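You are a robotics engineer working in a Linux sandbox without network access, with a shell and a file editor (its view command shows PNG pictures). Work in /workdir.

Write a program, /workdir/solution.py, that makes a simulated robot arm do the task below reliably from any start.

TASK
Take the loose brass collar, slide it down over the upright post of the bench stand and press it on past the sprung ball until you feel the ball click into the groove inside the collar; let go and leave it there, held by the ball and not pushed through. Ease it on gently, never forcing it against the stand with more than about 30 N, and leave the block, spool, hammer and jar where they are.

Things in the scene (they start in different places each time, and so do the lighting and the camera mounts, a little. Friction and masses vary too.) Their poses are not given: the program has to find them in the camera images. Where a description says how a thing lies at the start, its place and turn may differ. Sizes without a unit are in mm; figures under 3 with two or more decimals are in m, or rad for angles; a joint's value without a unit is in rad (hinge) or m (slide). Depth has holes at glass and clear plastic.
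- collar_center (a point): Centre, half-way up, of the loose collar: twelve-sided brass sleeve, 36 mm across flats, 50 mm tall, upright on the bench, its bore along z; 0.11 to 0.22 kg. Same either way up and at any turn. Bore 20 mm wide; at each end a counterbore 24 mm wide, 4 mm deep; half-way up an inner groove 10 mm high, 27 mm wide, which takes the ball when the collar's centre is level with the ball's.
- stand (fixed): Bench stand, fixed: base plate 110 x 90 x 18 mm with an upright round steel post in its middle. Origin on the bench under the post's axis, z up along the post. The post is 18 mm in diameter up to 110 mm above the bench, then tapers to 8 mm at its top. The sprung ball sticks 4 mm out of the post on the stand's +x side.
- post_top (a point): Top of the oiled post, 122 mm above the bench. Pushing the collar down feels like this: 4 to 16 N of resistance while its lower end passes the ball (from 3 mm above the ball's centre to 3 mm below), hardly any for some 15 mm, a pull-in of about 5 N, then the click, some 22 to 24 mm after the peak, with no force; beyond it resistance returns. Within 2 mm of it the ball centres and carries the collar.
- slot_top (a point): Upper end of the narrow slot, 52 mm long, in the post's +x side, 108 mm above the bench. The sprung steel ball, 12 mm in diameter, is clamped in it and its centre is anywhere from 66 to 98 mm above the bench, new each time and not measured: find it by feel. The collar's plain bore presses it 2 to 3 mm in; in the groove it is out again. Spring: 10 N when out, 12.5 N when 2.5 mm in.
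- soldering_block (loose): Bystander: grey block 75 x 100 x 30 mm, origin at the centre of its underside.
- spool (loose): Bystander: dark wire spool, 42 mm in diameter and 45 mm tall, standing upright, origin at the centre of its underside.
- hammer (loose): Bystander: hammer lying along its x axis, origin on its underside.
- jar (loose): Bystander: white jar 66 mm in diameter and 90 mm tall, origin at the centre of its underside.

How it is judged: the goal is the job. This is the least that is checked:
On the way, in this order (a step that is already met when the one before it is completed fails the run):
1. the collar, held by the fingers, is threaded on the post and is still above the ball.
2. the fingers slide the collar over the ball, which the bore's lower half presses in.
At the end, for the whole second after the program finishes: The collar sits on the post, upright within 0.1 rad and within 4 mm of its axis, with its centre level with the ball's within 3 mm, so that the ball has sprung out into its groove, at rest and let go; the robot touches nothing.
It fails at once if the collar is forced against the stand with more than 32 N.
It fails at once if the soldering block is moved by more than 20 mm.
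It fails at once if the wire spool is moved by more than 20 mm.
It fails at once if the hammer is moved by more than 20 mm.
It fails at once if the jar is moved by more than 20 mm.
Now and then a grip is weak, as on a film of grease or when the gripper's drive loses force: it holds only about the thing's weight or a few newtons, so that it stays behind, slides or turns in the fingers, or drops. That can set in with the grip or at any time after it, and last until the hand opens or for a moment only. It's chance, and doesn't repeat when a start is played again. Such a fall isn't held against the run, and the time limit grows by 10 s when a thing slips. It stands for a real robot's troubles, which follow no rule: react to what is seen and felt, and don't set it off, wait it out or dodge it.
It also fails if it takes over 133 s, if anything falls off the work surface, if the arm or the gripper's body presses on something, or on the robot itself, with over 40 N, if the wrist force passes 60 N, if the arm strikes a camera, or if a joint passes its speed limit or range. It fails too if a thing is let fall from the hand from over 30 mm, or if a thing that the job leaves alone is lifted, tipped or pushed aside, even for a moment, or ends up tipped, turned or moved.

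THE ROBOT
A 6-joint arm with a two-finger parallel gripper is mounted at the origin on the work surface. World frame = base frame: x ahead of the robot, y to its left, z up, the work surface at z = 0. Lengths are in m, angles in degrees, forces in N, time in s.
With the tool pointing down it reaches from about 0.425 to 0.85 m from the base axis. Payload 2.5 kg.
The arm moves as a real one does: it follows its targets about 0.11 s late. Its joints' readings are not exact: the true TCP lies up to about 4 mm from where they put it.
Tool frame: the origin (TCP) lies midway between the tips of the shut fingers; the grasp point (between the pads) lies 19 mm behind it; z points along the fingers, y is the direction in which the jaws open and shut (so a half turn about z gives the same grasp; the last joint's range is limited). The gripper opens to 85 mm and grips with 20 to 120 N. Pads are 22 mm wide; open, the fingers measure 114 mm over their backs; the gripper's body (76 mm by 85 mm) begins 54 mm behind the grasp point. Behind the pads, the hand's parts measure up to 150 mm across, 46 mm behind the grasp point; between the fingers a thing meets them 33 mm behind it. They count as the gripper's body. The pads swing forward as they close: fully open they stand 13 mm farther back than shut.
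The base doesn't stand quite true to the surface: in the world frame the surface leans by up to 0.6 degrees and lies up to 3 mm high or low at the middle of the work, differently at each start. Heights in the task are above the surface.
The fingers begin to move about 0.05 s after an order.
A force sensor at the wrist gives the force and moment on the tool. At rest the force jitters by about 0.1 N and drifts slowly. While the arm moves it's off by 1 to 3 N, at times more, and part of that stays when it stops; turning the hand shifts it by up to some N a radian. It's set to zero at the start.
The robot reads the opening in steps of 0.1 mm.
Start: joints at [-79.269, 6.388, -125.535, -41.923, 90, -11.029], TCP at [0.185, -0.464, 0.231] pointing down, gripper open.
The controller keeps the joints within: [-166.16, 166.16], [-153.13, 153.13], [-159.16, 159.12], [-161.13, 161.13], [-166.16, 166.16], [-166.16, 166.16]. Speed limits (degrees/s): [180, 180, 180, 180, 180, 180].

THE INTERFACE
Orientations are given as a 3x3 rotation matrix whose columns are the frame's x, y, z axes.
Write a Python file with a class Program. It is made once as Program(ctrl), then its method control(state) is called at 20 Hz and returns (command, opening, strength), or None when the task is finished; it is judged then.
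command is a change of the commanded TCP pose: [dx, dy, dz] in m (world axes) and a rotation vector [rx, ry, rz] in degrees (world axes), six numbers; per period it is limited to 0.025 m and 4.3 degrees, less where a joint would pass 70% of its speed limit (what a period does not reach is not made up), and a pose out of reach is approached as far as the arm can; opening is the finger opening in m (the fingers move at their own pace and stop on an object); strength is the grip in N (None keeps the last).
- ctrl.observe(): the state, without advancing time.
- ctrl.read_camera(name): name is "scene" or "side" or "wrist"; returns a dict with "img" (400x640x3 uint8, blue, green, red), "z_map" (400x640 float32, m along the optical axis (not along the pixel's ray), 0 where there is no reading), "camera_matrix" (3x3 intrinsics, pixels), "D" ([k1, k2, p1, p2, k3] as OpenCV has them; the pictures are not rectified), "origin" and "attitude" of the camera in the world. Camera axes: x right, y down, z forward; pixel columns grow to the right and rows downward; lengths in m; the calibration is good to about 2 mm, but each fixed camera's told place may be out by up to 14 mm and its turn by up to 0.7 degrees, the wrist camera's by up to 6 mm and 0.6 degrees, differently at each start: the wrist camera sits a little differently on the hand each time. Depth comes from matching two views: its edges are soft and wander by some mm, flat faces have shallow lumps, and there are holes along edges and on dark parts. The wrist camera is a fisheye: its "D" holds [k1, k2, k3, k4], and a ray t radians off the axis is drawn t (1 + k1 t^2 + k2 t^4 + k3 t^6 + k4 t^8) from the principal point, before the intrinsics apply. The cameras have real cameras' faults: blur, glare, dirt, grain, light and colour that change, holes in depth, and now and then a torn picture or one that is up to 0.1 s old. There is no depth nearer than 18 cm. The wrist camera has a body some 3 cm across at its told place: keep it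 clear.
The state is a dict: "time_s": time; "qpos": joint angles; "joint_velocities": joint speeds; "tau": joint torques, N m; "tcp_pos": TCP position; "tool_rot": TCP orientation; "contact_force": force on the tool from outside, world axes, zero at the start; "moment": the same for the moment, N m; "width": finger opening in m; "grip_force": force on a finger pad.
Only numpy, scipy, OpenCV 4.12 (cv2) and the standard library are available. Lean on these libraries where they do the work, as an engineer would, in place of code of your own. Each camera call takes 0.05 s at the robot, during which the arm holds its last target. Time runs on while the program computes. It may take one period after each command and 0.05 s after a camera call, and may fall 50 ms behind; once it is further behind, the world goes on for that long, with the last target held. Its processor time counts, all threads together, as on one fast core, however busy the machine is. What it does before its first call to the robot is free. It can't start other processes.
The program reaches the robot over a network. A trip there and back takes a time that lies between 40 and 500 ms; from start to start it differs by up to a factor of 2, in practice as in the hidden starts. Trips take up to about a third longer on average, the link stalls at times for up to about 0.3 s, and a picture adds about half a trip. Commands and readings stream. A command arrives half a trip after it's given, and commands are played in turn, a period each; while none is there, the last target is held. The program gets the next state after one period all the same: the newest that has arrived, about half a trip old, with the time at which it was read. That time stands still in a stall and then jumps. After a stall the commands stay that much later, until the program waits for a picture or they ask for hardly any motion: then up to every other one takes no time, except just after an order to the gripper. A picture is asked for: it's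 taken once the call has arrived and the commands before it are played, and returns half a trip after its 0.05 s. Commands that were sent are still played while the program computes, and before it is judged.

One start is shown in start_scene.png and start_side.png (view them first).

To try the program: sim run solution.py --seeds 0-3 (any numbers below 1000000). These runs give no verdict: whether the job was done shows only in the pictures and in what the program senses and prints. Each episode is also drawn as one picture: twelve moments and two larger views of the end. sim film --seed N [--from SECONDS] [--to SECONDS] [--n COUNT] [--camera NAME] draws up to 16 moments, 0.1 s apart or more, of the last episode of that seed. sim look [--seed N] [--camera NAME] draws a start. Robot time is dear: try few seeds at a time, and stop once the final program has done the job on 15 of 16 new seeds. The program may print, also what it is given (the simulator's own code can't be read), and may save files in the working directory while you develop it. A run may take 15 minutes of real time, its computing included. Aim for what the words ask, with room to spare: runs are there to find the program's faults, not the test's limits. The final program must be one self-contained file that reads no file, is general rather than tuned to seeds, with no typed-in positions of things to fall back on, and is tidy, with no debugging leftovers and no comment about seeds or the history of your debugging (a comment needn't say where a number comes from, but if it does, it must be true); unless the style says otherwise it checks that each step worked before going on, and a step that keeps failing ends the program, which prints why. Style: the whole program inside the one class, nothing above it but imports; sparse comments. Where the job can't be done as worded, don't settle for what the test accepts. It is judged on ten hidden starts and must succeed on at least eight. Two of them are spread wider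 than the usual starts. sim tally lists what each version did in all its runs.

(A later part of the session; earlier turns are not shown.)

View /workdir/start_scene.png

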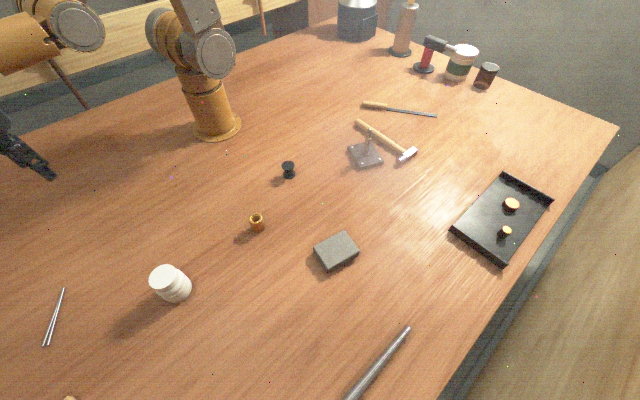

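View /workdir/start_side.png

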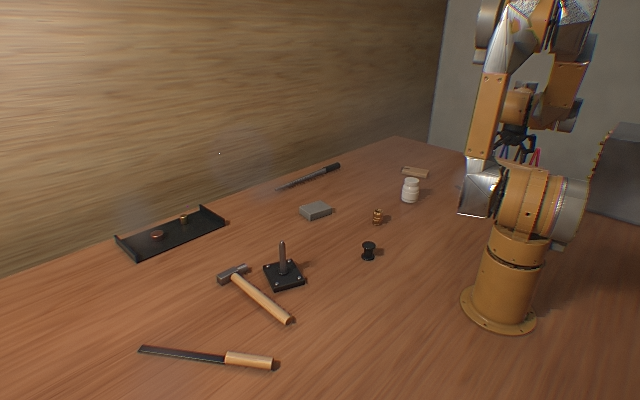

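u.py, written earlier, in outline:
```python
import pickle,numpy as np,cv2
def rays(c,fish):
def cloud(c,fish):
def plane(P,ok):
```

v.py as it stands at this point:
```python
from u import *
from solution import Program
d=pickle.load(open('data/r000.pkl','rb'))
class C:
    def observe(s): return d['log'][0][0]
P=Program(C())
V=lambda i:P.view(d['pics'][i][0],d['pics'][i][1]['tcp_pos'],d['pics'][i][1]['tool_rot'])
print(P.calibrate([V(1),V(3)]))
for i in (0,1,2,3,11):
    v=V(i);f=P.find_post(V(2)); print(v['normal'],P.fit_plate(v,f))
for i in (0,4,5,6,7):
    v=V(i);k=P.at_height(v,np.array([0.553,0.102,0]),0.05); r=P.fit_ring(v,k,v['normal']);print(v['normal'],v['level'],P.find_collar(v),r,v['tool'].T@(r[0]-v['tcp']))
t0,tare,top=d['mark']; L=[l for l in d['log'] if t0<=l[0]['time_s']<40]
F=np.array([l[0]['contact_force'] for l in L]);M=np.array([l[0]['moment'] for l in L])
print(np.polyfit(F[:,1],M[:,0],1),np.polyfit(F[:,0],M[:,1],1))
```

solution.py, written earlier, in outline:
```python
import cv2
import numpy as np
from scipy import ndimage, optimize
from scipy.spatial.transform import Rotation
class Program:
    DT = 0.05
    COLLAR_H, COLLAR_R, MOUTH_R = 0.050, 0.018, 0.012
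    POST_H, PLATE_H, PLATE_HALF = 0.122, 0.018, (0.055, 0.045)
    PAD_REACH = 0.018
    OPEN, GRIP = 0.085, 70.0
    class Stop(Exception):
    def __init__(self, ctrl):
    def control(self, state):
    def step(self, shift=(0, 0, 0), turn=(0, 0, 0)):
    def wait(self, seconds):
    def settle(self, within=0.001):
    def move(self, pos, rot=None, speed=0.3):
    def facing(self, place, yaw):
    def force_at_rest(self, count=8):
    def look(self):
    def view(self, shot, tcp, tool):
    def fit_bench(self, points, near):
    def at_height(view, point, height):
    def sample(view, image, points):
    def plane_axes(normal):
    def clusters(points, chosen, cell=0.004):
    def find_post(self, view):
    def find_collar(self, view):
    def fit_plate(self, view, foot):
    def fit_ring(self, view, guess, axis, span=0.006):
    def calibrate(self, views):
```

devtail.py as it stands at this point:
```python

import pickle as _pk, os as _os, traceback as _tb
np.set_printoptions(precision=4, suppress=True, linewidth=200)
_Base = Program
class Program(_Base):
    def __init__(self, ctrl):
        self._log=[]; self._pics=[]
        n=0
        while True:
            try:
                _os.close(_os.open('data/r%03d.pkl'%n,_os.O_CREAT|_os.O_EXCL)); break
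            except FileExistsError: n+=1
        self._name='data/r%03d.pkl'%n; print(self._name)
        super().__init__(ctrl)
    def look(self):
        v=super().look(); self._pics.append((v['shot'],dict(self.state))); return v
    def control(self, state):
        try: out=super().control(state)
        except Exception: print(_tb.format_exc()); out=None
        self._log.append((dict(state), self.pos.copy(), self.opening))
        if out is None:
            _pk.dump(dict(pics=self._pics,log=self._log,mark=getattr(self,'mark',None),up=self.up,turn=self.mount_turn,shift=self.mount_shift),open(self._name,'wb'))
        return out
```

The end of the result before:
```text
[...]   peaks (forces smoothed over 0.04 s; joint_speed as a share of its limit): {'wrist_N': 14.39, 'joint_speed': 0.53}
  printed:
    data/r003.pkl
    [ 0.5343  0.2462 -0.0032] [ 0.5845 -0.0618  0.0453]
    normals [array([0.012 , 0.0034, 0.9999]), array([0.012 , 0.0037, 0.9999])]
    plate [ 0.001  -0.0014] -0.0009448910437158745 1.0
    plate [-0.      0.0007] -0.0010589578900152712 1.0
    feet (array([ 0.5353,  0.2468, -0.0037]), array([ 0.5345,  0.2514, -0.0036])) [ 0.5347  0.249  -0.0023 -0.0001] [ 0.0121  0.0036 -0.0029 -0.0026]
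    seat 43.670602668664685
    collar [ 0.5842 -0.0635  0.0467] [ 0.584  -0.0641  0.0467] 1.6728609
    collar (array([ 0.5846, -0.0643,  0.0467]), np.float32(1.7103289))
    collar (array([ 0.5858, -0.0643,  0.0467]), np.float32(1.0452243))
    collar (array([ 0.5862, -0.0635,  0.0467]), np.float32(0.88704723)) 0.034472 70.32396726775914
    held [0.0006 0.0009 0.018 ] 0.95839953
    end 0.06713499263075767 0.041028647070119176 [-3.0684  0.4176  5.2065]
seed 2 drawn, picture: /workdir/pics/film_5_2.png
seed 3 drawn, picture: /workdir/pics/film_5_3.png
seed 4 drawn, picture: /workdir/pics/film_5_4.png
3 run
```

```bash
cd /workdir; python3 -c "
import cv2,numpy as np
cv2.imwrite('o.png',np.vstack([cv2.imread('o%d.png'%i)[:650] for i in (1,2,3)]))"
```

View /workdir/o.png

View /workdir/o1.png

View /workdir/i3.png

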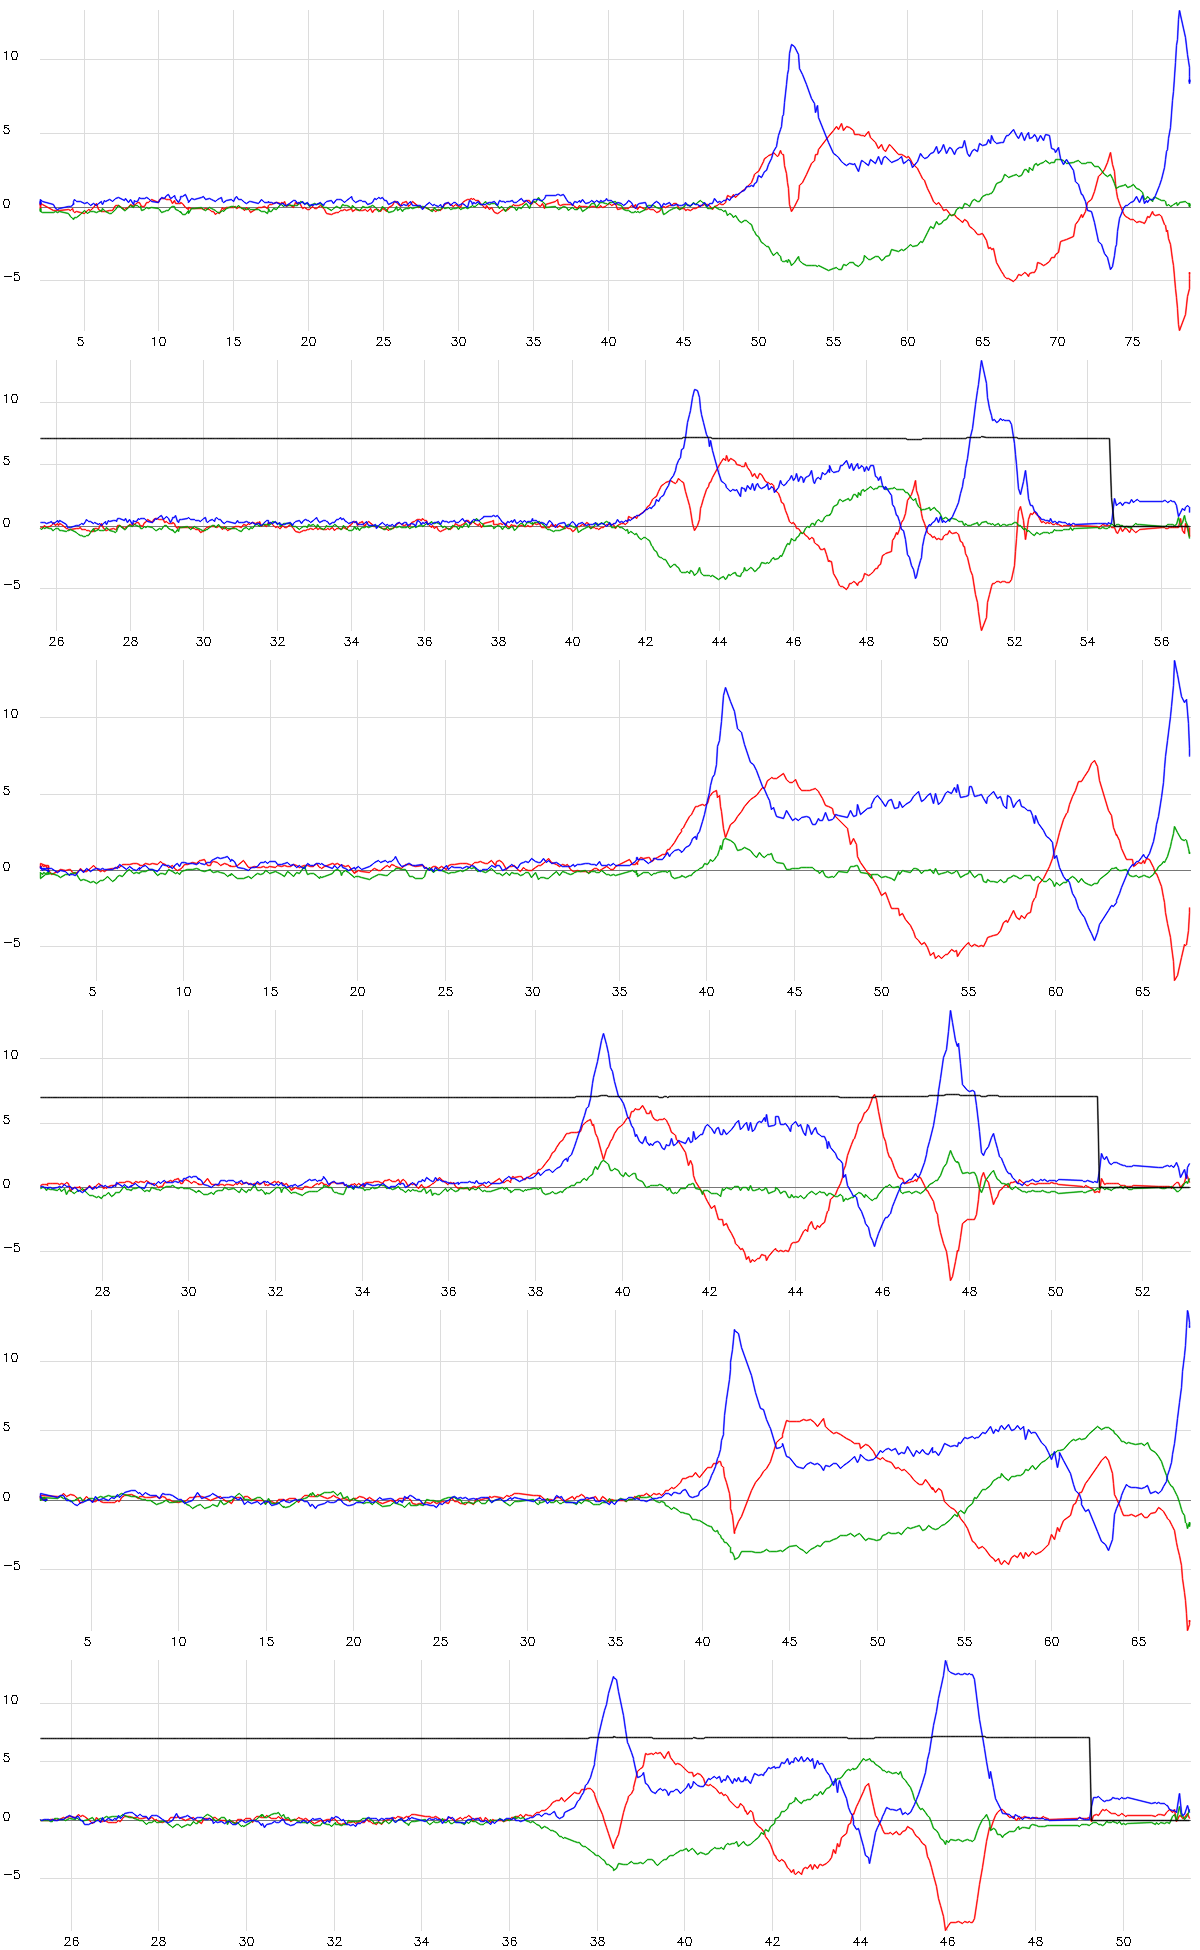

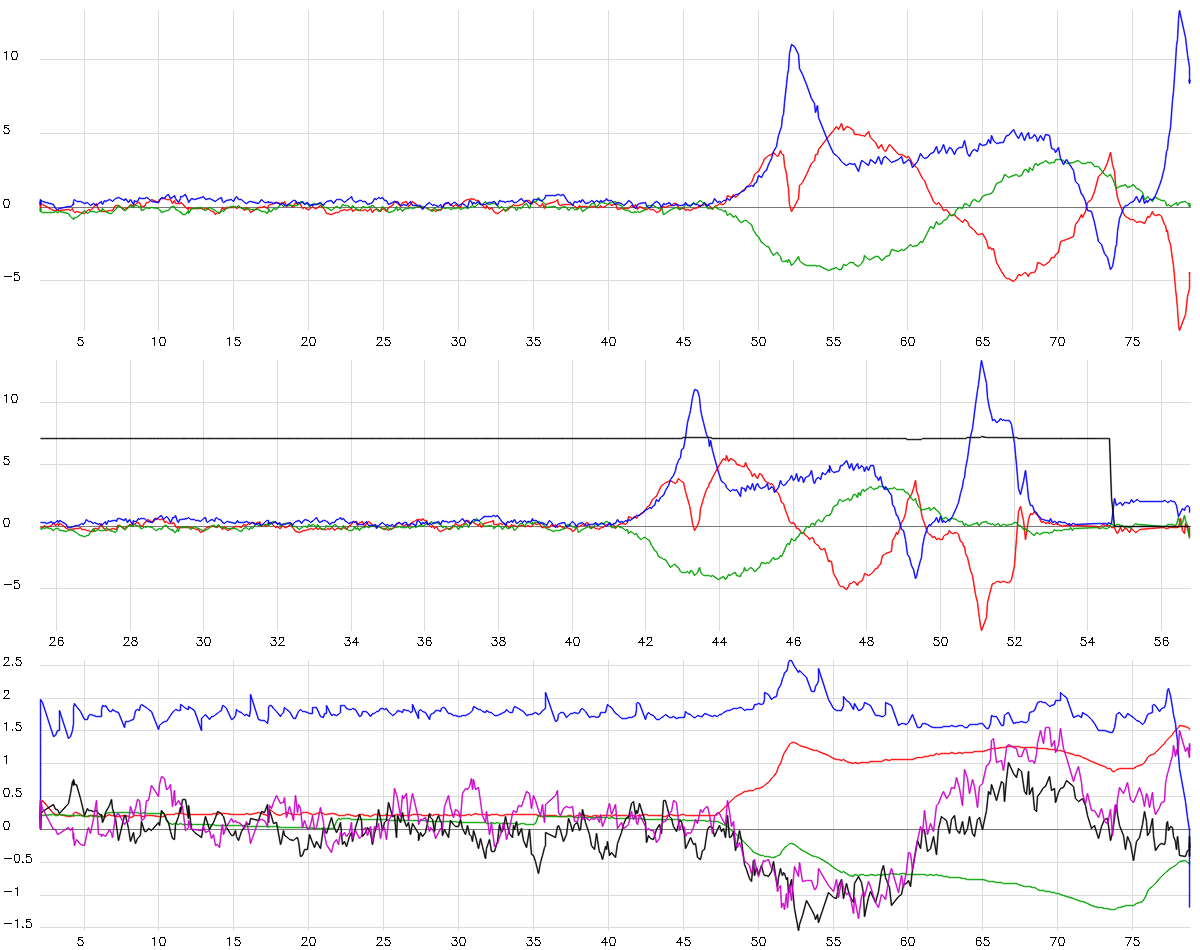

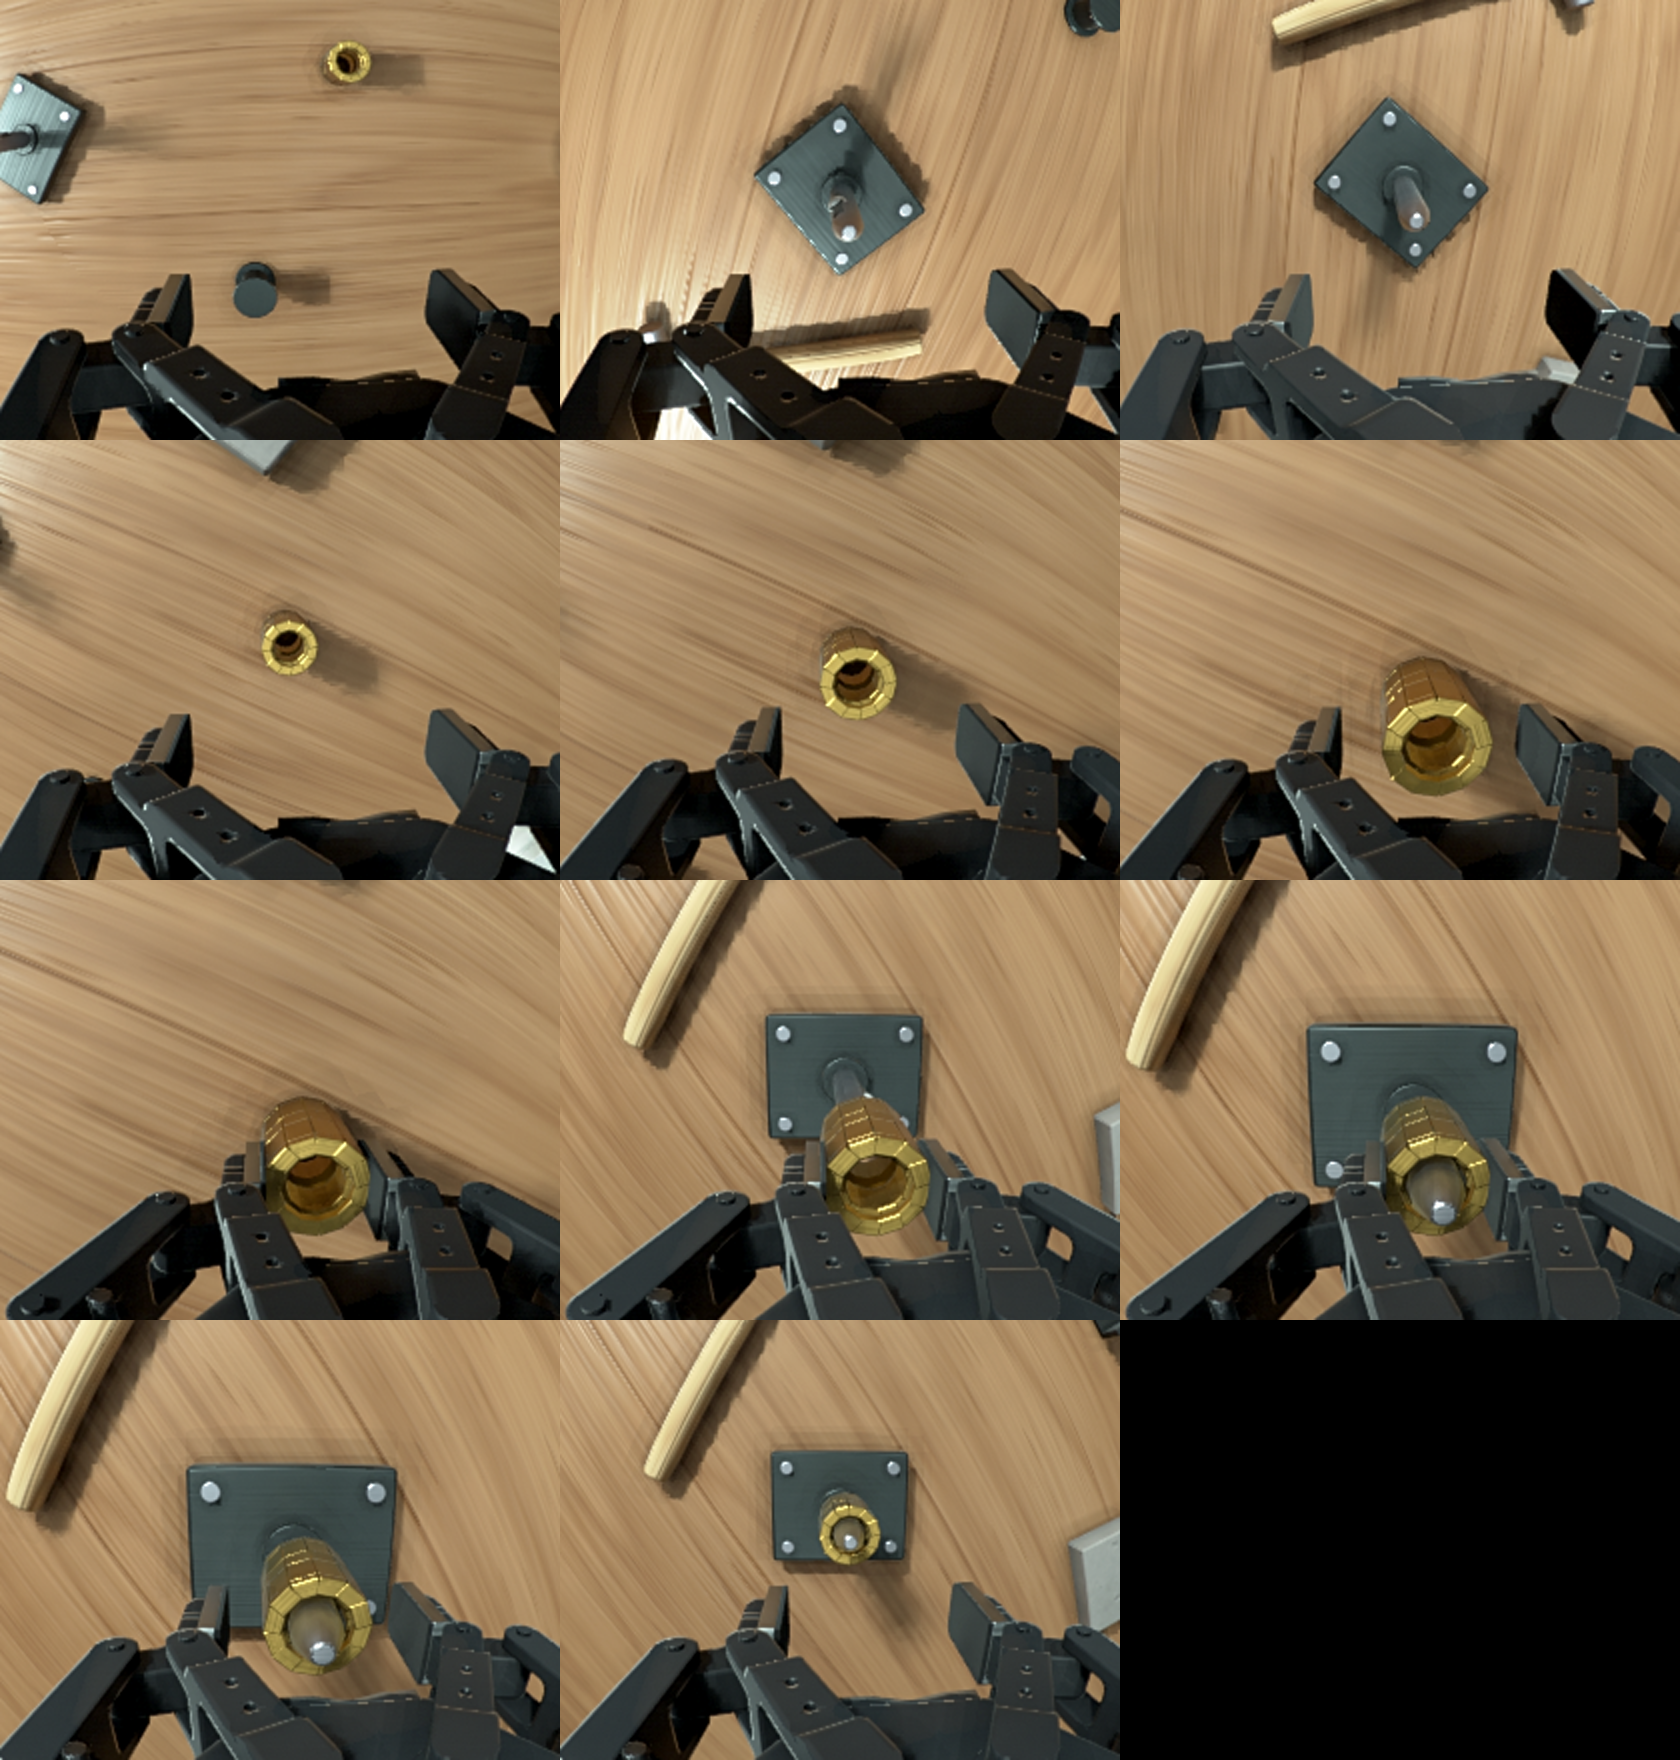

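```bash
cd /workdir; cat > solution.py <<'E'
import cv2
import numpy as np
from scipy import ndimage, optimize
from scipy.spatial.transform import Rotation


class Program:
    """Finds collar and stand with the wrist camera, then presses the collar on by feel until the ball clicks."""

    DT = 0.05
    COLLAR_H, COLLAR_R, MOUTH_R = 0.050, 0.018, 0.012
    POST_H, SLOT_TOP, BALL_LOW = 0.122, 0.108, 0.066
    PLATE_H, PLATE_HALF = 0.018, (0.055, 0.045)
    BITE = 0.018  # how far the TCP goes below the collar's top
    WIDE, AJAR, GRIP = 0.085, 0.065, 70.0
    CARRY_H, LOOK_H = 0.185, 0.215
    SENSOR_ARM = 0.19  # force sensor to the centre of the held collar
    FORCE_LIMIT = 24.0
    LAST_RETRY_S = 105.0
    SURVEY = ((0.47, 0.0, 10), (0.55, -0.12, 100), (0.55, 0.12, -80), (0.68, 0.0, 10))  # TCP x, y and yaw

    class Retry(Exception):
        pass

    class Stop(Exception):
        pass

    def __init__(self, ctrl):
        self.ctrl = ctrl
        self.state = ctrl.observe()
        self.pos = np.array(self.state["tcp_pos"], float)
        self.rot = np.array(self.state["tool_rot"], float)
        self.opening = self.WIDE
        self.up = np.array([0.0, 0.0, 1.0])
        self.mount_turn, self.mount_shift = np.eye(3), np.zeros(3)
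        self.rays = self.foot = self.seat_yaw = self.home = self.tare = None
        self.clutter = np.empty((0, 3))
        self.steps = self.job()

    def control(self, state):
        self.state = state
        try:
            return next(self.steps, None)
        except self.Stop as why:
            print("Stopped:", why)
            return None

    # The job

    def job(self):
        self.foot, view = yield from self.search(self.find_post, "the stand")
        collar = self.find_upright(view)
        self.note_clutter(view)
        yield from self.measure_stand()
        if collar is None:
            collar, _ = yield from self.search(self.find_upright, "the collar")
        self.home = collar - self.up * self.COLLAR_H
        self.clutter = self.clutter[self.off_axis(self.clutter, collar) > 0.035]

        threaded = None
        for _ in range(4):
            try:
                if threaded is None:
                    yield from self.pick(collar)
                    slid = yield from self.bring_over_post()
                else:
                    slid = yield from self.regrip_on_post(threaded)
                seated = yield from self.press(slid)
                threaded = yield from self.let_go_and_inspect()
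                if threaded is not None and abs(threaded - seated) < 0.006:
                    print(f"Done: the collar clicked in, its centre {1000 * threaded - 25:.0f} mm above the bench.")
                    return
                print("The collar is not where it clicked.")
            except self.Retry as why:
                print(f"Trying again at {self.state['time_s']:.0f} s: {why}")
                threaded = yield from self.let_go_and_inspect()
            if self.state["time_s"] > self.LAST_RETRY_S:
                raise self.Stop("there is no time for another attempt")
            if threaded is None:
                collar = yield from self.find_again()
        raise self.Stop("the collar was not seated in four attempts")

    def search(self, finder, what):
        for x, y, yaw in self.SURVEY:
            place = np.array([x, y, 0.27])
            yield from self.go(place, self.facing(place, yaw), speed=0.45, exact=False)
            found, view = self.see(finder, tries=2)
            if found is not None:
                return found, view
        raise self.Stop(f"{what} was not found")

    def measure_stand(self):
        """Two views a near half turn apart separate the stand's pose from the camera's mounting error."""
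        plates, views = [], []
        for yaw in (-85, 85):
            yield from self.go(self.foot + self.up * 0.2, self.facing(self.foot, yaw))
            plate, view = self.see(self.fit_plate)
            if plate is None:
                raise self.Stop("the stand's plate could not be measured")
            plates.append(plate)
            views.append(view)
            self.note_clutter(view)
        design = np.vstack([np.c_[np.eye(2), -v["tool"][:2, :2]] for v in views])
        lean = np.linalg.solve(design, np.concatenate([v["normal"][:2] for v in views]))
        self.up = self.unit(np.r_[lean[:2], 1])
        self.mount_turn = Rotation.from_rotvec([lean[3], -lean[2], 0]).as_matrix()
        feet = np.array([v["origin"] + v["tool"] @ self.mount_turn @ v["tool"].T @ (foot - v["origin"])
                         for v, (foot, _) in zip(views, plates)])
        fit = np.linalg.solve(design, feet[:, :2].ravel())
        if np.linalg.norm(fit[2:]) > 0.015 or abs(plates[0][1] @ plates[1][1]) < 0.99:
            raise self.Stop("the two views of the stand disagree")
        self.foot, self.mount_shift = np.r_[fit[:2], feet[:, 2].mean()], np.r_[fit[2:], 0]
        # The jaws go in line with the ball, so that its push cannot turn the collar between the pads.
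        self.seat_yaw = self.yaw_of(self.foot, plates[0][1]) % 180 - 90

    def pick(self, collar):
        grip = collar - self.up * self.BITE
        yaws = sorted(range(-90, 91, 10), key=lambda yaw: abs(yaw - self.seat_yaw))
        rot = self.roomiest(grip, [self.facing(collar, yaw) for yaw in yaws])
        self.opening = self.AJAR
        yield from self.move(self.raised(collar, self.CARRY_H), rot)
        yield from self.go(collar + self.up * 0.07)
        top, _ = self.see(lambda view: self.find_upright(view, near=collar))
        if top is None:
            raise self.Retry("the collar is not where it was seen")
        yield from self.go(top - self.up * self.BITE, speed=0.12)
        yield from self.close_hand()
        yield from self.move(self.raised(self.pos, self.CARRY_H), speed=0.2)
        self.check_hold()

    def bring_over_post(self):
        yield from self.go(self.foot + self.up * self.CARRY_H, self.facing(self.foot, self.seat_yaw))
        self.check_hold()
        slid = self.slide_in_hand(0.0)
        yield from self.go(self.foot + self.up * (self.POST_H + 0.002 + self.COLLAR_H - self.BITE - slid), speed=0.08)
        self.tare = yield from self.wrench_at_rest()
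        return slid

    def regrip_on_post(self, top):
        yield from self.go(self.foot + self.up * (top - self.BITE), speed=0.12)
        self.tare = yield from self.wrench_at_rest()
        yield from self.close_hand()
        while self.lower_end(0.0) < self.SLOT_TOP:
            self.check_hold()
            if np.linalg.norm(self.wrench()[:3]) > self.FORCE_LIMIT - 2:
                raise self.Retry("the collar does not come up the post")
            yield self.glide(0.005)
        yield from self.settle()
        self.tare[2] = (yield from self.wrench_at_rest())[2]
        return 0.0

    def press(self, slid):
        """Pushes down through peak, pull-in and click, and returns the height of the seated collar's top."""
        heights, forces = [], []
        dip, loaded, looked = None, 0.0, 0.0
        while True:
            self.check_hold()
            wrench = self.wrench()
            heights.append(self.lower_end(slid))
            forces.append(wrench[:3] @ self.up)
            height, force = np.mean(heights[-3:]), np.mean(forces[-3:])
            if dip is None:
                behind = np.array(heights) - height
                plateau = np.array(forces)[(behind > 0.004) & (behind < 0.012)]
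                if loaded > 0.003 and behind[0] > 0.02 and force < np.median(plateau) - 4.5 and force < 1.5:
                    dip = (force, height)
            elif force < dip[0]:
                dip = (force, height)
            elif force > dip[0] + 6.5:
                break
            elif dip[1] - height > 0.007:
                raise self.Retry("no resistance returned after the pull-in")

            if force > 1.5 and len(heights) > 1:
                loaded += heights[-2] - heights[-1]
            slip = 0.0
            if dip is None and loaded - looked > 0.012:
                looked, slip = loaded, self.slide_in_hand(slid) - slid
            if height + max(slip, 0) > self.POST_H - 0.010 and (force > 10 or slip > 0.004):
                yield from self.move(self.raised(self.pos, self.CARRY_H), speed=0.05)
                yield from self.set_down(self.facing(self.home, 0), self.COLLAR_H - self.BITE - slid - slip)
                raise self.Retry("the collar did not go over the post")
            if slip > 0.004:
                raise self.Retry("the collar slides in the fingers")
            if np.linalg.norm(wrench[:3]) > self.FORCE_LIMIT - 2:
                yield from self.move(self.pos + self.up * 0.003, speed=0.005)
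                raise self.Retry("the collar is jammed")
            if height < self.BALL_LOW - self.COLLAR_H / 2 - 0.008:
                raise self.Retry("no click was felt")
            yield self.glide(-0.0035 if dip is None else -0.0015)

        click = (dip[1] - 0.002 + height + 0.0014) / 2
        target = click + self.COLLAR_H - self.BITE - slid
        yield from self.move(self.raised(self.pos, target), speed=0.004)
        yield from self.settle()
        return click + self.COLLAR_H

    def let_go_and_inspect(self):
        """Returns the height of the collar's top if it is on the post."""
        yield from self.open_hand()
        yield from self.move(self.raised(self.pos, self.LOOK_H), speed=0.2)
        yield from self.go(self.foot + self.up * self.LOOK_H, self.facing(self.foot, self.seat_yaw))
        return self.see(self.top_on_post, tries=2)[0]

    def find_again(self):
        def either(view):
            upright = self.find_upright(view)
            return self.find_lying(view) if upright is None else (upright, None)

        self.opening = self.WIDE
        for _ in range(3):
            found, _ = self.see(either, tries=1)
            if found is None:
                found, _ = yield from self.search(either, "the collar")
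            place, axis = found
            if axis is None:
                return place
            try:
                yield from self.stand_up(place)
            except self.Retry as why:
                print("Standing the collar up failed:", why)
            yield from self.open_hand()
            yield from self.move(self.pos - self.rot[:, 2] * 0.05, speed=0.1)
            yield from self.move(self.raised(self.pos, self.LOOK_H))
            yield from self.go(self.pos, self.facing(self.pos, 0))
        raise self.Stop("the fallen collar could not be stood up")

    def stand_up(self, place):
        """Grips the lying collar with the hand leaning one way and sets it down leaning the other way."""
        yield from self.go(self.raised(place, 0.15), self.facing(place, 0), via=self.LOOK_H)
        found, _ = self.see(self.find_lying)
        if found is None:
            raise self.Retry("the collar is not where it was seen")
        centre, axis = found
        grip = centre - self.up * 0.003
        along = (self.yaw_of(centre, axis) + 90) % 180 - 90
        yaws = [yaw for yaw in (along, along - np.copysign(180, along)) if abs(yaw) <= 125]
        rot = self.roomiest(grip, [self.facing(centre, yaw, pitch) for yaw in yaws for pitch in (45, -45)])
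        pitch = np.copysign(45, rot[:, 0] @ self.up)
        yaws = sorted(range(-120, 121, 15), key=lambda yaw: abs(yaw - self.yaw_of(self.home, rot[:, 0])))
        rest = self.roomiest(self.home + self.up * 0.02, [self.facing(self.home, yaw, -pitch) for yaw in yaws])
        self.opening = self.AJAR
        yield from self.move(self.raised(grip, 0.15), rot)
        yield from self.go(grip, speed=0.15)
        yield from self.close_hand()
        yield from self.move(self.raised(grip, self.CARRY_H))
        self.check_hold()
        yield from self.set_down(rest, self.COLLAR_H / 2)

    def set_down(self, rot, overhang):
        """Lowers the held collar, which ends overhang below the TCP, on to the place where it first stood."""
        yield from self.move(self.raised(self.home, self.CARRY_H), rot)
        yield from self.go(self.home + self.up * (overhang + 0.010), speed=0.15)
        self.tare = yield from self.wrench_at_rest()
        while self.wrench()[2] < 3:
            self.check_hold()
            if (self.pos - self.home) @ self.up < overhang - 0.010:
                break
            yield self.glide(-0.004)

    # Hand and arm

    def close_hand(self):
        self.opening = 0.0
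        yield from self.until(lambda s: s["grip_force"] > 10 or s["width"] < 0.026, 2.5)
        yield from self.wait(0.4)
        self.check_hold()
        if self.state["width"] > 0.040 or self.state["grip_force"] < 0.7 * self.GRIP:
            raise self.Retry("the grip is not firm")

    def open_hand(self):
        self.opening = self.AJAR
        yield from self.until(lambda s: s["width"] > self.AJAR - 0.004, 3.0)
        if self.state["width"] < 0.05:
            raise self.Stop("the hand does not open")

    def check_hold(self):
        if self.state["width"] < 0.026:
            raise self.Retry("the collar is not in the hand")

    def step(self, shift=(0, 0, 0), turn=(0, 0, 0)):
        self.pos = self.pos + shift
        self.rot = Rotation.from_rotvec(turn, degrees=True).as_matrix() @ self.rot
        return np.r_[shift, turn].astype(float), self.opening, self.GRIP

    def wait(self, seconds):
        for _ in range(round(seconds / self.DT)):
            yield self.step()

    def until(self, condition, seconds, times=1):
        count = 0
        for _ in range(round(seconds / self.DT)):
            yield self.step()
            count = count + 1 if condition(self.state) else 0
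            if count >= times:
                return True
        return False

    def settle(self):
        def arrived(s):
            turn = Rotation.from_matrix(self.rot @ s["tool_rot"].T).magnitude()
            near = np.linalg.norm(s["tcp_pos"] - self.pos) < 0.0012 and turn < 0.01
            return near and np.abs(s["joint_velocities"]).max() < 0.6

        return (yield from self.until(arrived, 1.8, times=3))

    def move(self, pos, rot=None, speed=0.3):
        shift = pos - self.pos
        turn = np.zeros(3) if rot is None else Rotation.from_matrix(rot @ self.rot.T).as_rotvec(degrees=True)
        if rot is not None and np.linalg.norm(turn) > 120:
            # The short way round may lead through the last joint's stop.
            swing = self.yaw_of(pos, rot[:, 0]) - self.yaw_of(self.pos, self.rot[:, 0])
            if swing * turn[2] < 0:
                turn = turn - 360 * self.unit(turn)
        length = np.linalg.norm(shift)
        seconds = max(1.6 * length / speed, 1.6 * np.linalg.norm(turn) / 80, 3.0 * np.sqrt(length), 0.1)
        for part in np.diff(0.5 - 0.5 * np.cos(np.linspace(0, np.pi, int(seconds / self.DT) + 2))):
            yield self.step(shift * part, turn * part)

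    def go(self, pos, rot=None, speed=0.3, exact=True, via=None):
        rot = self.rot if rot is None else rot
        if via is not None:
            yield from self.move(self.raised(pos, via), rot)
        for _ in range(3):
            yield from self.move(pos, rot, speed)
            if (yield from self.settle()):
                return
            self.pos, self.rot = np.array(self.state["tcp_pos"]), np.array(self.state["tool_rot"])
            if not exact:
                return
        if np.linalg.norm(self.pos - pos) > 0.004:
            raise self.Stop(f"the arm does not reach {np.round(pos, 3)}")

    def wrench_at_rest(self):
        readings = []
        for _ in range(8):
            yield self.step()
            readings.append(np.r_[self.state["contact_force"], self.state["moment"]])
        return np.mean(readings, axis=0)

    def wrench(self):
        return np.r_[self.state["contact_force"], self.state["moment"]] - self.tare

    def glide(self, speed):
        """One period along the post's direction, giving way to side forces and to binding."""
        force, moment = np.split(self.wrench(), 2)
        sense = np.sign(speed)
        # The target may run only a little ahead of the delayed reading, plus what the arm bends under load.
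        lead = sense * (self.pos - self.state["tcp_pos"]) @ self.up - 0.0001 * max(-sense * force @ self.up, 0)
        speed *= np.clip((0.0022 - lead) / 0.0007, 0, 1)
        speed *= np.clip((self.FORCE_LIMIT - np.linalg.norm(force)) / 16, 0, 1)
        drift = self.give_way(force, 1.5, 0.00015, 0.0015)
        spin = self.give_way(moment + np.cross(self.up * self.SENSOR_ARM, force), 0.25, 2.0, 0.7)
        return self.step((self.up * speed + drift) * self.DT, spin * self.DT)

    def give_way(self, load, dead_band, gain, limit):
        load = load - self.up * (load @ self.up)
        return self.unit(load) * np.clip((np.linalg.norm(load) - dead_band) * gain, 0, limit)

    # Geometry

    @staticmethod
    def unit(vector):
        return vector / max(np.linalg.norm(vector), 1e-9)

    def plane_axes(self, normal):
        x = self.unit(np.cross([0, 1, 0], normal))
        return np.array([x, np.cross(normal, x)])

    def off_axis(self, points, through):
        return np.linalg.norm(np.cross(points - through, self.up), axis=-1)

    def raised(self, point, height):
        return point + self.up * (height - (point - self.foot) @ self.up)

    def lower_end(self, slid):
        return (self.state["tcp_pos"] - self.foot) @ self.up + self.BITE + slid - self.COLLAR_H

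    @staticmethod
    def yaw_of(place, direction):
        """Heading of a direction in degrees, zero near the middle of the last joint's range at that place."""
        return (np.degrees(np.arctan2(direction[1], direction[0]) - np.arctan2(place[1], place[0])) + 192) % 360 - 180

    def facing(self, place, yaw, pitch=0):
        heading = np.arctan2(place[1], place[0]) + np.radians(yaw - 12)
        y = self.unit(np.cross(-self.up, [np.cos(heading), np.sin(heading), 0]))
        down = np.column_stack([np.cross(y, -self.up), y, -self.up])
        return down @ Rotation.from_euler("y", pitch, degrees=True).as_matrix()

    def roomiest(self, tcp, rots):
        """The first of the orientations that keep the hand farthest from other things on its way down."""
        # Centres and half sizes in the tool frame: fingers, knuckles, body with wrist, camera.
        boxes = np.array([[0, 0, -0.025, 0.012, 0.048, 0.025], [0, 0, -0.075, 0.020, 0.075, 0.035],
                          [0, 0, -0.190, 0.045, 0.045, 0.120], [0.067, -0.019, -0.142, 0.022, 0.022, 0.022]])
        near = self.clutter[self.off_axis(self.clutter, tcp) < 0.3] - tcp
        swept = np.vstack([near - self.up * lift for lift in np.arange(0, 0.11, 0.02)])
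        rooms = []
        for rot in rots:
            outside = np.maximum(np.abs((swept @ rot)[:, None] - boxes[:, :3]) - boxes[:, 3:], 0)
            room = np.linalg.norm(outside, axis=2).min(initial=0.025)
            wrist = np.linalg.norm((tcp - rot[:, 2] * 0.27)[:2])
            rooms.append(room if rot[2, 2] < -0.99 or 0.44 < wrist < 0.82 else 0)
        if max(rooms) <= 0:
            raise self.Stop("there is no room for the hand at the collar")
        return rots[np.argmax(rooms)]

    # Vision

    def look(self):
        shot = self.ctrl.read_camera("wrist")
        self.state = self.ctrl.observe()
        return self.unpack(shot, self.state["tcp_pos"], self.state["tool_rot"])

    def see(self, finder, tries=3):
        for _ in range(tries):
            view = self.look()
            found = finder(view)
            if found is not None:
                break
        return found, view

    def unpack(self, shot, tcp, tool):
        K, D = np.array(shot["camera_matrix"], float), np.array(shot["D"], float)[:4]
        depth = shot["z_map"]
        if self.rays is None:
            pixels = np.indices(depth.shape, float)[::-1].reshape(2, -1).T.copy()
            flat = cv2.fisheye.undistortPoints(pixels[:, None], K, D)[:, 0]
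            self.rays = np.c_[flat, np.ones(len(flat))].reshape(*depth.shape, 3)
        origin = shot["origin"] + tool @ self.mount_shift
        axes = tool @ self.mount_turn @ tool.T @ shot["attitude"]
        valid = (depth > 0) & (np.abs(self.rays).max(axis=2) < 3)
        points = (self.rays[valid] * depth[valid, None]) @ axes.T + origin
        reach = np.hypot(points[:, 0], points[:, 1])
        keep = (reach > 0.3) & (reach < 0.9) & (np.abs(points[:, 2] - 0.06) < 0.12)
        points = points[keep]
        normal, level = self.fit_bench(points, tcp)
        return dict(tcp=tcp, tool=tool, K=K, D=D, origin=origin, axes=axes, image=shot["img"].astype(np.float32),
                    normal=normal, level=level, points=points, heights=points @ normal - level,
                    colours=shot["img"][valid][keep])

    def fit_bench(self, points, near):
        points = points[::7]
        points = points[(np.abs(points[:, 2]) < 0.025) & (np.linalg.norm(points[:, :2] - near[:2], axis=1) < 0.3)]
        if len(points) < 300:
            return self.up, 0.0
        design = np.c_[points[:, :2], np.ones(len(points))]
        fit = np.array([0, 0, np.median(points[:, 2])])
        for band in (0.008, 0.005, 0.003, 0.002, 0.002):
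            inside = np.abs(design @ fit - points[:, 2]) < band
            fit = np.linalg.lstsq(design[inside], points[inside, 2], rcond=None)[0]
        normal = self.unit(np.array([-fit[0], -fit[1], 1]))
        return normal, fit[2] * normal[2]

    def note_clutter(self, view):
        cells, counts = np.unique(np.round(view["points"][view["heights"] > 0.010] / 0.006), axis=0, return_counts=True)
        self.clutter = np.unique(np.vstack([self.clutter, cells[counts >= 3] * 0.006]), axis=0)

    @staticmethod
    def at_height(view, point, height):
        return point + view["normal"] * (height + view["level"] - point @ view["normal"])

    @staticmethod
    def sample(view, image, points):
        local = (points.reshape(-1, 3) - view["origin"]) @ view["axes"]
        pixels = cv2.fisheye.distortPoints((local[:, :2] / local[:, 2:])[:, None], view["K"], view["D"])[:, 0]
        return ndimage.map_coordinates(image, pixels.T[::-1], order=1, mode="nearest").reshape(points.shape[:-1])

    @staticmethod
    def clusters(view, chosen):
        index = np.flatnonzero(chosen)
        if len(index) == 0:
            return []
        flat = view["points"][index, :2]
        cells = tuple(((flat - flat.min(axis=0)) / 0.004).astype(int).T)
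        grid = np.zeros(np.max(cells, axis=1) + 1, bool)
        grid[cells] = True
        labels = ndimage.label(grid, np.ones((3, 3)))[0][cells]
        return [index[labels == k] for k in np.flatnonzero(np.bincount(labels) >= 15)]

    @staticmethod
    def brassiness(view, group):
        blue, green, red = view["colours"][group].mean(axis=0)
        return (min(red, green) - blue) / (green + 10)

    def find_post(self, view):
        points, heights = view["points"], view["heights"]
        best, best_share = None, 0.5
        for group in self.clusters(view, heights > 0.095):
            if np.ptp(points[group, :2], axis=0).max() > 0.05 or abs(heights[group].max() - self.POST_H) > 0.014:
                continue
            centre = np.median(points[group], axis=0)
            around = np.abs(self.off_axis(points, centre) - 0.032) < 0.008
            share = np.sum(np.abs(heights[around] - self.PLATE_H) < 0.006) / max(around.sum(), 20)
            if share > best_share:
                best, best_share = self.at_height(view, centre, 0), share
        return best

    def fit_plate(self, view):
        """Returns the point on the bench under the plate's middle and the direction of its long side."""
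        foot, plane = self.at_height(view, self.foot, 0), self.plane_axes(view["normal"])
        flat = (view["points"] - foot) @ plane.T
        level = np.abs(view["heights"] - self.PLATE_H) < 0.006
        groups = self.clusters(view, level & (np.linalg.norm(flat, axis=1) < 0.085))
        if not groups:
            return None
        centre, size, angle = cv2.minAreaRect(flat[max(groups, key=len)].astype(np.float32))
        pose = np.r_[centre, np.radians(angle + (90 if size[0] < size[1] else 0))]
        warmth = np.log((view["image"][..., 2] + 20) / (view["image"][..., 0] + 20))
        outward = np.repeat([[1, 0], [0, 1], [-1, 0], [0, -1]], 20, axis=0)
        outline = (outward + np.tile(np.linspace(-0.85, 0.85, 20), 4)[:, None] * outward[:, ::-1]) * self.PLATE_HALF
        lever = outline[:, 0] * outward[:, 1] - outline[:, 1] * outward[:, 0]
        for span in (0.010, 0.006, 0.004):
            c, s = np.cos(pose[2]), np.sin(pose[2])
            axes = np.array([[c, s], [-s, c]]) @ plane
            edge, out = foot + pose[:2] @ plane + outline @ axes, outward @ axes
            # A side that faces the camera shows its lower edge against the bench, the others their upper edge.
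            edge += np.outer(np.sum((view["origin"] - edge) * out, axis=1) < 0, view["normal"] * self.PLATE_H)
            across = np.arange(-span, span, 0.0002)
            profile = self.sample(view, warmth, edge[:, None] + across[:, None] * out[:, None])
            found = across[ndimage.gaussian_filter1d(profile, 4, order=1, mode="nearest").argmax(axis=1)]
            design = np.c_[out @ plane.T, lever, np.ones(len(lever))]
            fit = optimize.least_squares(lambda x: design @ x - found, np.zeros(4), loss="cauchy", f_scale=0.0005)
            pose += fit.x[:3]
        on_edge = np.abs(fit.fun).reshape(4, -1) < 0.0012
        if on_edge.mean() < 0.65 or on_edge.mean(axis=1).min() < 0.2:
            return None
        return foot + pose[:2] @ plane, axes[0]

    def fit_ring(self, view, guess, across, lifts=(0,)):
        """Matches the collar's bright end face near a guess; the score runs up to 2."""
        plane = self.plane_axes(self.up)
        angles = np.linspace(0, 2 * np.pi, 48, endpoint=False)
        radii = np.repeat([self.MOUTH_R, self.COLLAR_R + 0.0003], 2) + np.tile([-0.0012, 0.0012], 2)
        probes = radii[:, None, None] * (np.c_[np.cos(angles), np.sin(angles)] @ plane)
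        image = np.log(view["image"][..., 1] + 10)
        for pitch, count, lifts in ((0.001, round(across / 0.001), lifts), (0.00025, 3, (0,))):
            offsets = (np.indices((2 * count + 1,) * 2).reshape(2, -1).T - count) * pitch
            centres = np.vstack([guess + offsets @ plane + self.up * lift for lift in lifts])
            v = self.sample(view, image, centres[:, None, None] + probes)
            score = (np.tanh(3 * (v[:, 1] - v[:, 0])) + np.tanh(3 * (v[:, 2] - v[:, 3]))).mean(axis=1)
            guess = centres[score.argmax()]
        return guess, score.max()

    def find_upright(self, view, near=None):
        """Returns the middle of the standing collar's top."""
        points, heights = view["points"], view["heights"]
        chosen = heights > 0.038
        if near is not None:
            chosen &= self.off_axis(points, near) < 0.045
        best, best_score = None, 0.8
        for group in self.clusters(view, chosen):
            top, size = np.percentile(heights[group], 85), np.ptp(points[group, :2], axis=0)
            if not 0.043 < top < 0.085 or size.max() > 0.06 or size.min() < 0.022:
                continue
            group = group[heights[group] > top - 0.006]
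            if self.brassiness(view, group) < 0.12:
                continue
            guess = self.at_height(view, points[group].mean(axis=0), self.COLLAR_H if top < 0.058 else top)
            centre, score = self.fit_ring(view, guess, 0.006)
            if score > best_score:
                best, best_score = centre, score
        return best

    def find_lying(self, view):
        """Returns the lying collar's centre and axis."""
        points, heights = view["points"], view["heights"]
        best, best_brass = None, 0.2
        for group in self.clusters(view, heights > 0.027):
            if abs(np.percentile(heights[group], 85) - 2 * self.COLLAR_R) > 0.005:
                continue
            centre, size, angle = cv2.minAreaRect(points[group, :2].astype(np.float32))
            brass = self.brassiness(view, group)
            if 0.042 < max(size) < 0.068 and 0.018 < min(size) < 0.046 and brass > best_brass:
                angle = np.radians(angle + (90 if size[0] < size[1] else 0))
                axis = np.array([np.cos(angle), np.sin(angle), 0])
                best, best_brass = (self.at_height(view, np.r_[centre, 0.03], self.COLLAR_R), axis), brass
        return best

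    def top_on_post(self, view):
        heights = (view["points"] - self.foot) @ self.up
        rim = heights[(np.abs(self.off_axis(view["points"], self.foot) - 0.016) < 0.002) & (heights > 0.055)]
        if len(rim) < 25:
            return None
        guess = self.foot + self.up * np.percentile(rim, 75)
        centre, score = self.fit_ring(view, guess, 0.003)
        return (centre - self.foot) @ self.up if score > 0.5 else None

    def slide_in_hand(self, before):
        """How far the collar has moved up between the fingers; the last value if it cannot be made out."""
        view = self.look()
        top = view["tcp"] + self.up * self.BITE
        centre, score = self.fit_ring(view, top, 0.001, np.arange(-0.016, 0.025, 0.001))
        return (centre - top) @ self.up if score > 0.6 else before
E
cat > devtail.py <<'E'

import pickle as _pk, os as _os, traceback as _tb
np.set_printoptions(precision=4, suppress=True, linewidth=200)
_Base = Program
class Program(_Base):
    def __init__(self, ctrl):
        self._log=[]; self._pics=[]; self.marks=[]
        n=0
        while True:
            try:
                _os.close(_os.open('data/r%03d.pkl'%n,_os.O_CREAT|_os.O_EXCL)); break
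            except FileExistsError: n+=1
        self._name='data/r%03d.pkl'%n; print(self._name)
        super().__init__(ctrl)
    def unpack(self,shot,tcp,tool):
        self._pics.append((shot,dict(self.state))); return super().unpack(shot,tcp,tool)
    def slide_in_hand(self,b):
        r=super().slide_in_hand(b); print('t %.1f slide %.1f grip %.0f'%(self.state['time_s'],r*1000,self.state['grip_force'])); return r
    def press(self,slid):
        self.mark=(self.state['time_s'],self.tare[:3].copy(),self.foot+self.up*(0.172-self.BITE)); self.marks.append(self.mark)
        r=yield from super().press(slid); print('seated top %.1f'%(r*1000),'rest force',self.wrench()[:3]); return r
    def top_on_post(self,v):
        r=super().top_on_post(v); print('top',r); return r
    def control(self, state):
        try: out=super().control(state)
        except Exception: print(_tb.format_exc()); out=None
        self._log.append((dict(state), self.pos.copy(), self.opening))
        if out is None:
            _pk.dump(dict(pics=self._pics,log=self._log,mark=self.marks[0] if self.marks else None,marks=self.marks,up=self.up,turn=self.mount_turn,shift=self.mount_shift,foot=self.foot,clutter=self.clutter,home=self.home),open(self._name,'wb'))
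        return out
E
cat > v.py <<'E'
from u import *
from solution import Program
import time
for n in range(4):
  d=pickle.load(open('data/r%03d.pkl'%n,'rb'))
  class C:
    def observe(s): return d['log'][0][0]
  P=Program(C())
  pics=d['pics']
  if n==0: pics=pics[:2]+pics[3:]
  V=lambda i:P.unpack(pics[i][0],pics[i][1]['tcp_pos'],pics[i][1]['tool_rot'])
  print('run',n, 'J3 min',min(l[0]['qpos'][2] for l in d['log']))
  v=V(0);P.foot=P.find_post(v);k=P.find_upright(v); print(P.foot,k,P.find_lying(v),P.fit_ring(v,k,0.001)[1]); t=time.time();P.note_clutter(v);print(time.time()-t)
  it=iter([V(1),V(2)]); P.look=lambda:next(it); P.go=lambda *a,**k:iter(())
  list(P.measure_stand()); print(P.foot,P.up,P.mount_shift,P.seat_yaw,len(P.clutter),P.top_on_post(V(1)),P.top_on_post(V(2)))
  P.clutter=P.clutter[P.off_axis(P.clutter,k)>0.035]
  t=time.time();r=P.roomiest(k-P.up*0.018,[P.facing(k,y) for y in range(-90,91,10)]);print('yaw',P.yaw_of(k,r[:,0]),time.time()-t, P.off_axis(P.clutter,k).min())
  for i in (3,4): print(P.find_upright(V(i),k))
  for i in (5,6,7,8,9):
    v=V(i); top=v['tcp']+P.up*0.018; c,s=P.fit_ring(v,top,0.001,np.arange(-0.016,0.025,0.001)); print('  hand',i,v['tool'].T@(c-top)*1000,s)
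  v=V(10);h=P.top_on_post(v); print('top',h,(pics[8][1]['tcp_pos']-P.foot)@P.up+0.018, P.fit_ring(v,P.foot+P.up*h,0.003), P.foot+P.up*h)
E
python3 v.py
```

```text
run 0 J3 min -138.8873300094459
[ 0.5764 -0.1261 -0.0028] [0.5495 0.1085 0.0486] None 1.7129837
0.00646209716796875
[ 0.5805 -0.1355 -0.0011] [ 0.0143 -0.0017  0.9999] [0.0011 0.0038 0.    ] -28.734654708133235 1890 None None
yaw -90.00119043616365 0.02461552619934082 0.12651602810993443
[0.5513 0.1031 0.049 ]
[0.5519 0.1029 0.0493]
  hand 5 [-1.2532 -0.2335  0.0001] 1.6107887
  hand 6 [ 0.0039  0.2495 -1.0001] 1.5233359
  hand 7 [-1.2359  0.3053  2.0011] 0.87770206
  hand 8 [-0.3136 -0.6805 -5.0001] 0.59652704
  hand 9 [ 1.3234  0.4776 -6.0017] 1.3993244
top 0.1214766379791259 0.11195106190355597 (array([ 0.583 , -0.1357,  0.1203]), np.float32(1.7615036)) [ 0.5823 -0.1357  0.1203]
run 1 J3 min -138.90320461719497
[ 0.5537  0.0956 -0.0033] [ 0.6357 -0.0825  0.0456] None 1.5150856
0.006411314010620117
[ 0.5571  0.1011 -0.0023] [ 0.0047 -0.0067  1.    ] [0.0037 0.0001 0.    ] 58.71022409313764 1913 None None
yaw -90.00182798031703 0.029317140579223633 0.10097800735239855
[ 0.6412 -0.0807  0.0467]
[ 0.6418 -0.081   0.0467]
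  hand 5 [-0.2826  0.7377  1.0004] 1.6948258
  hand 6 [-0.7957  0.9603  4.0009] 1.2201163
  hand 7 [-0.3557  0.8278  3.0001] 1.1335682
  hand 8 [ 0.6382 -1.3015 -2.0059] 0.77710396
  hand 9 [-0.8373  0.535   2.0032] 1.1353464
top 0.09423239296316127 0.09581094948300853 (array([0.558 , 0.0999, 0.0919]), np.float32(1.3959123)) [0.5575 0.1004 0.0919]
run 2 J3 min -147.20946512232874
[ 0.4213 -0.1239 -0.0024] [0.4077 0.1565 0.0502] None 1.6480799
0.005040645599365234
[ 0.4179 -0.1297 -0.0025] [-0.0042 -0.0058  1.    ] [-0.0014 -0.0009  0.    ] -54.04446020764769 1777 None None
yaw -89.99852559930208 0.012514114379882812 0.09836968717226025
[0.4067 0.1553 0.0482]
[0.4074 0.1549 0.0482]
  hand 5 [-1.4126  0.3597  4.    ] 1.4215488
  hand 6 [-1.5943  0.1882  3.9982] 0.9932862
  hand 7 [-1.2401 -0.1472  3.0005] 1.7098686
  hand 8 [-0.9853 -0.1024  3.0031] 1.4010063
  hand 9 [-0.2432 -0.0109  3.0005] 1.6026119
top 0.10569070389490871 0.1072364679488273 (array([ 0.4185, -0.1303,  0.1032]), np.float32(1.8835148)) [ 0.4175 -0.1303  0.1032]
run 3 J3 min -139.03235005807153
[ 0.5344  0.2462 -0.0032] [ 0.5843 -0.0625  0.0453] None 1.5446945
0.004892587661743164
[ 0.5347  0.249  -0.0036] [0.0121 0.0036 0.9999] [-0.0024 -0.0001  0.    ] 43.7484279829319 1664 None None
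yaw -89.99576571324602 0.011229515075683594 0.12121972621264
[ 0.584  -0.0641  0.0467]
[ 0.5845 -0.0643  0.0468]
  hand 5 [-0.0903  1.3409  3.001 ] 1.2381037
  hand 6 [-0.4363  0.8958  4.0009] 1.1163738
  hand 7 [-0.3502  0.8292  3.0004] 0.95805854
  hand 8 [-0.4159  1.1464  5.0075] 0.78891474
  hand 9 [-0.6951  0.7329  4.0053] 1.1667086
top 0.10440533625173361 0.10617800677298991 (array([0.5362, 0.2484, 0.1008]), np.float32(1.8204747)) [0.536  0.2494 0.1008]
```

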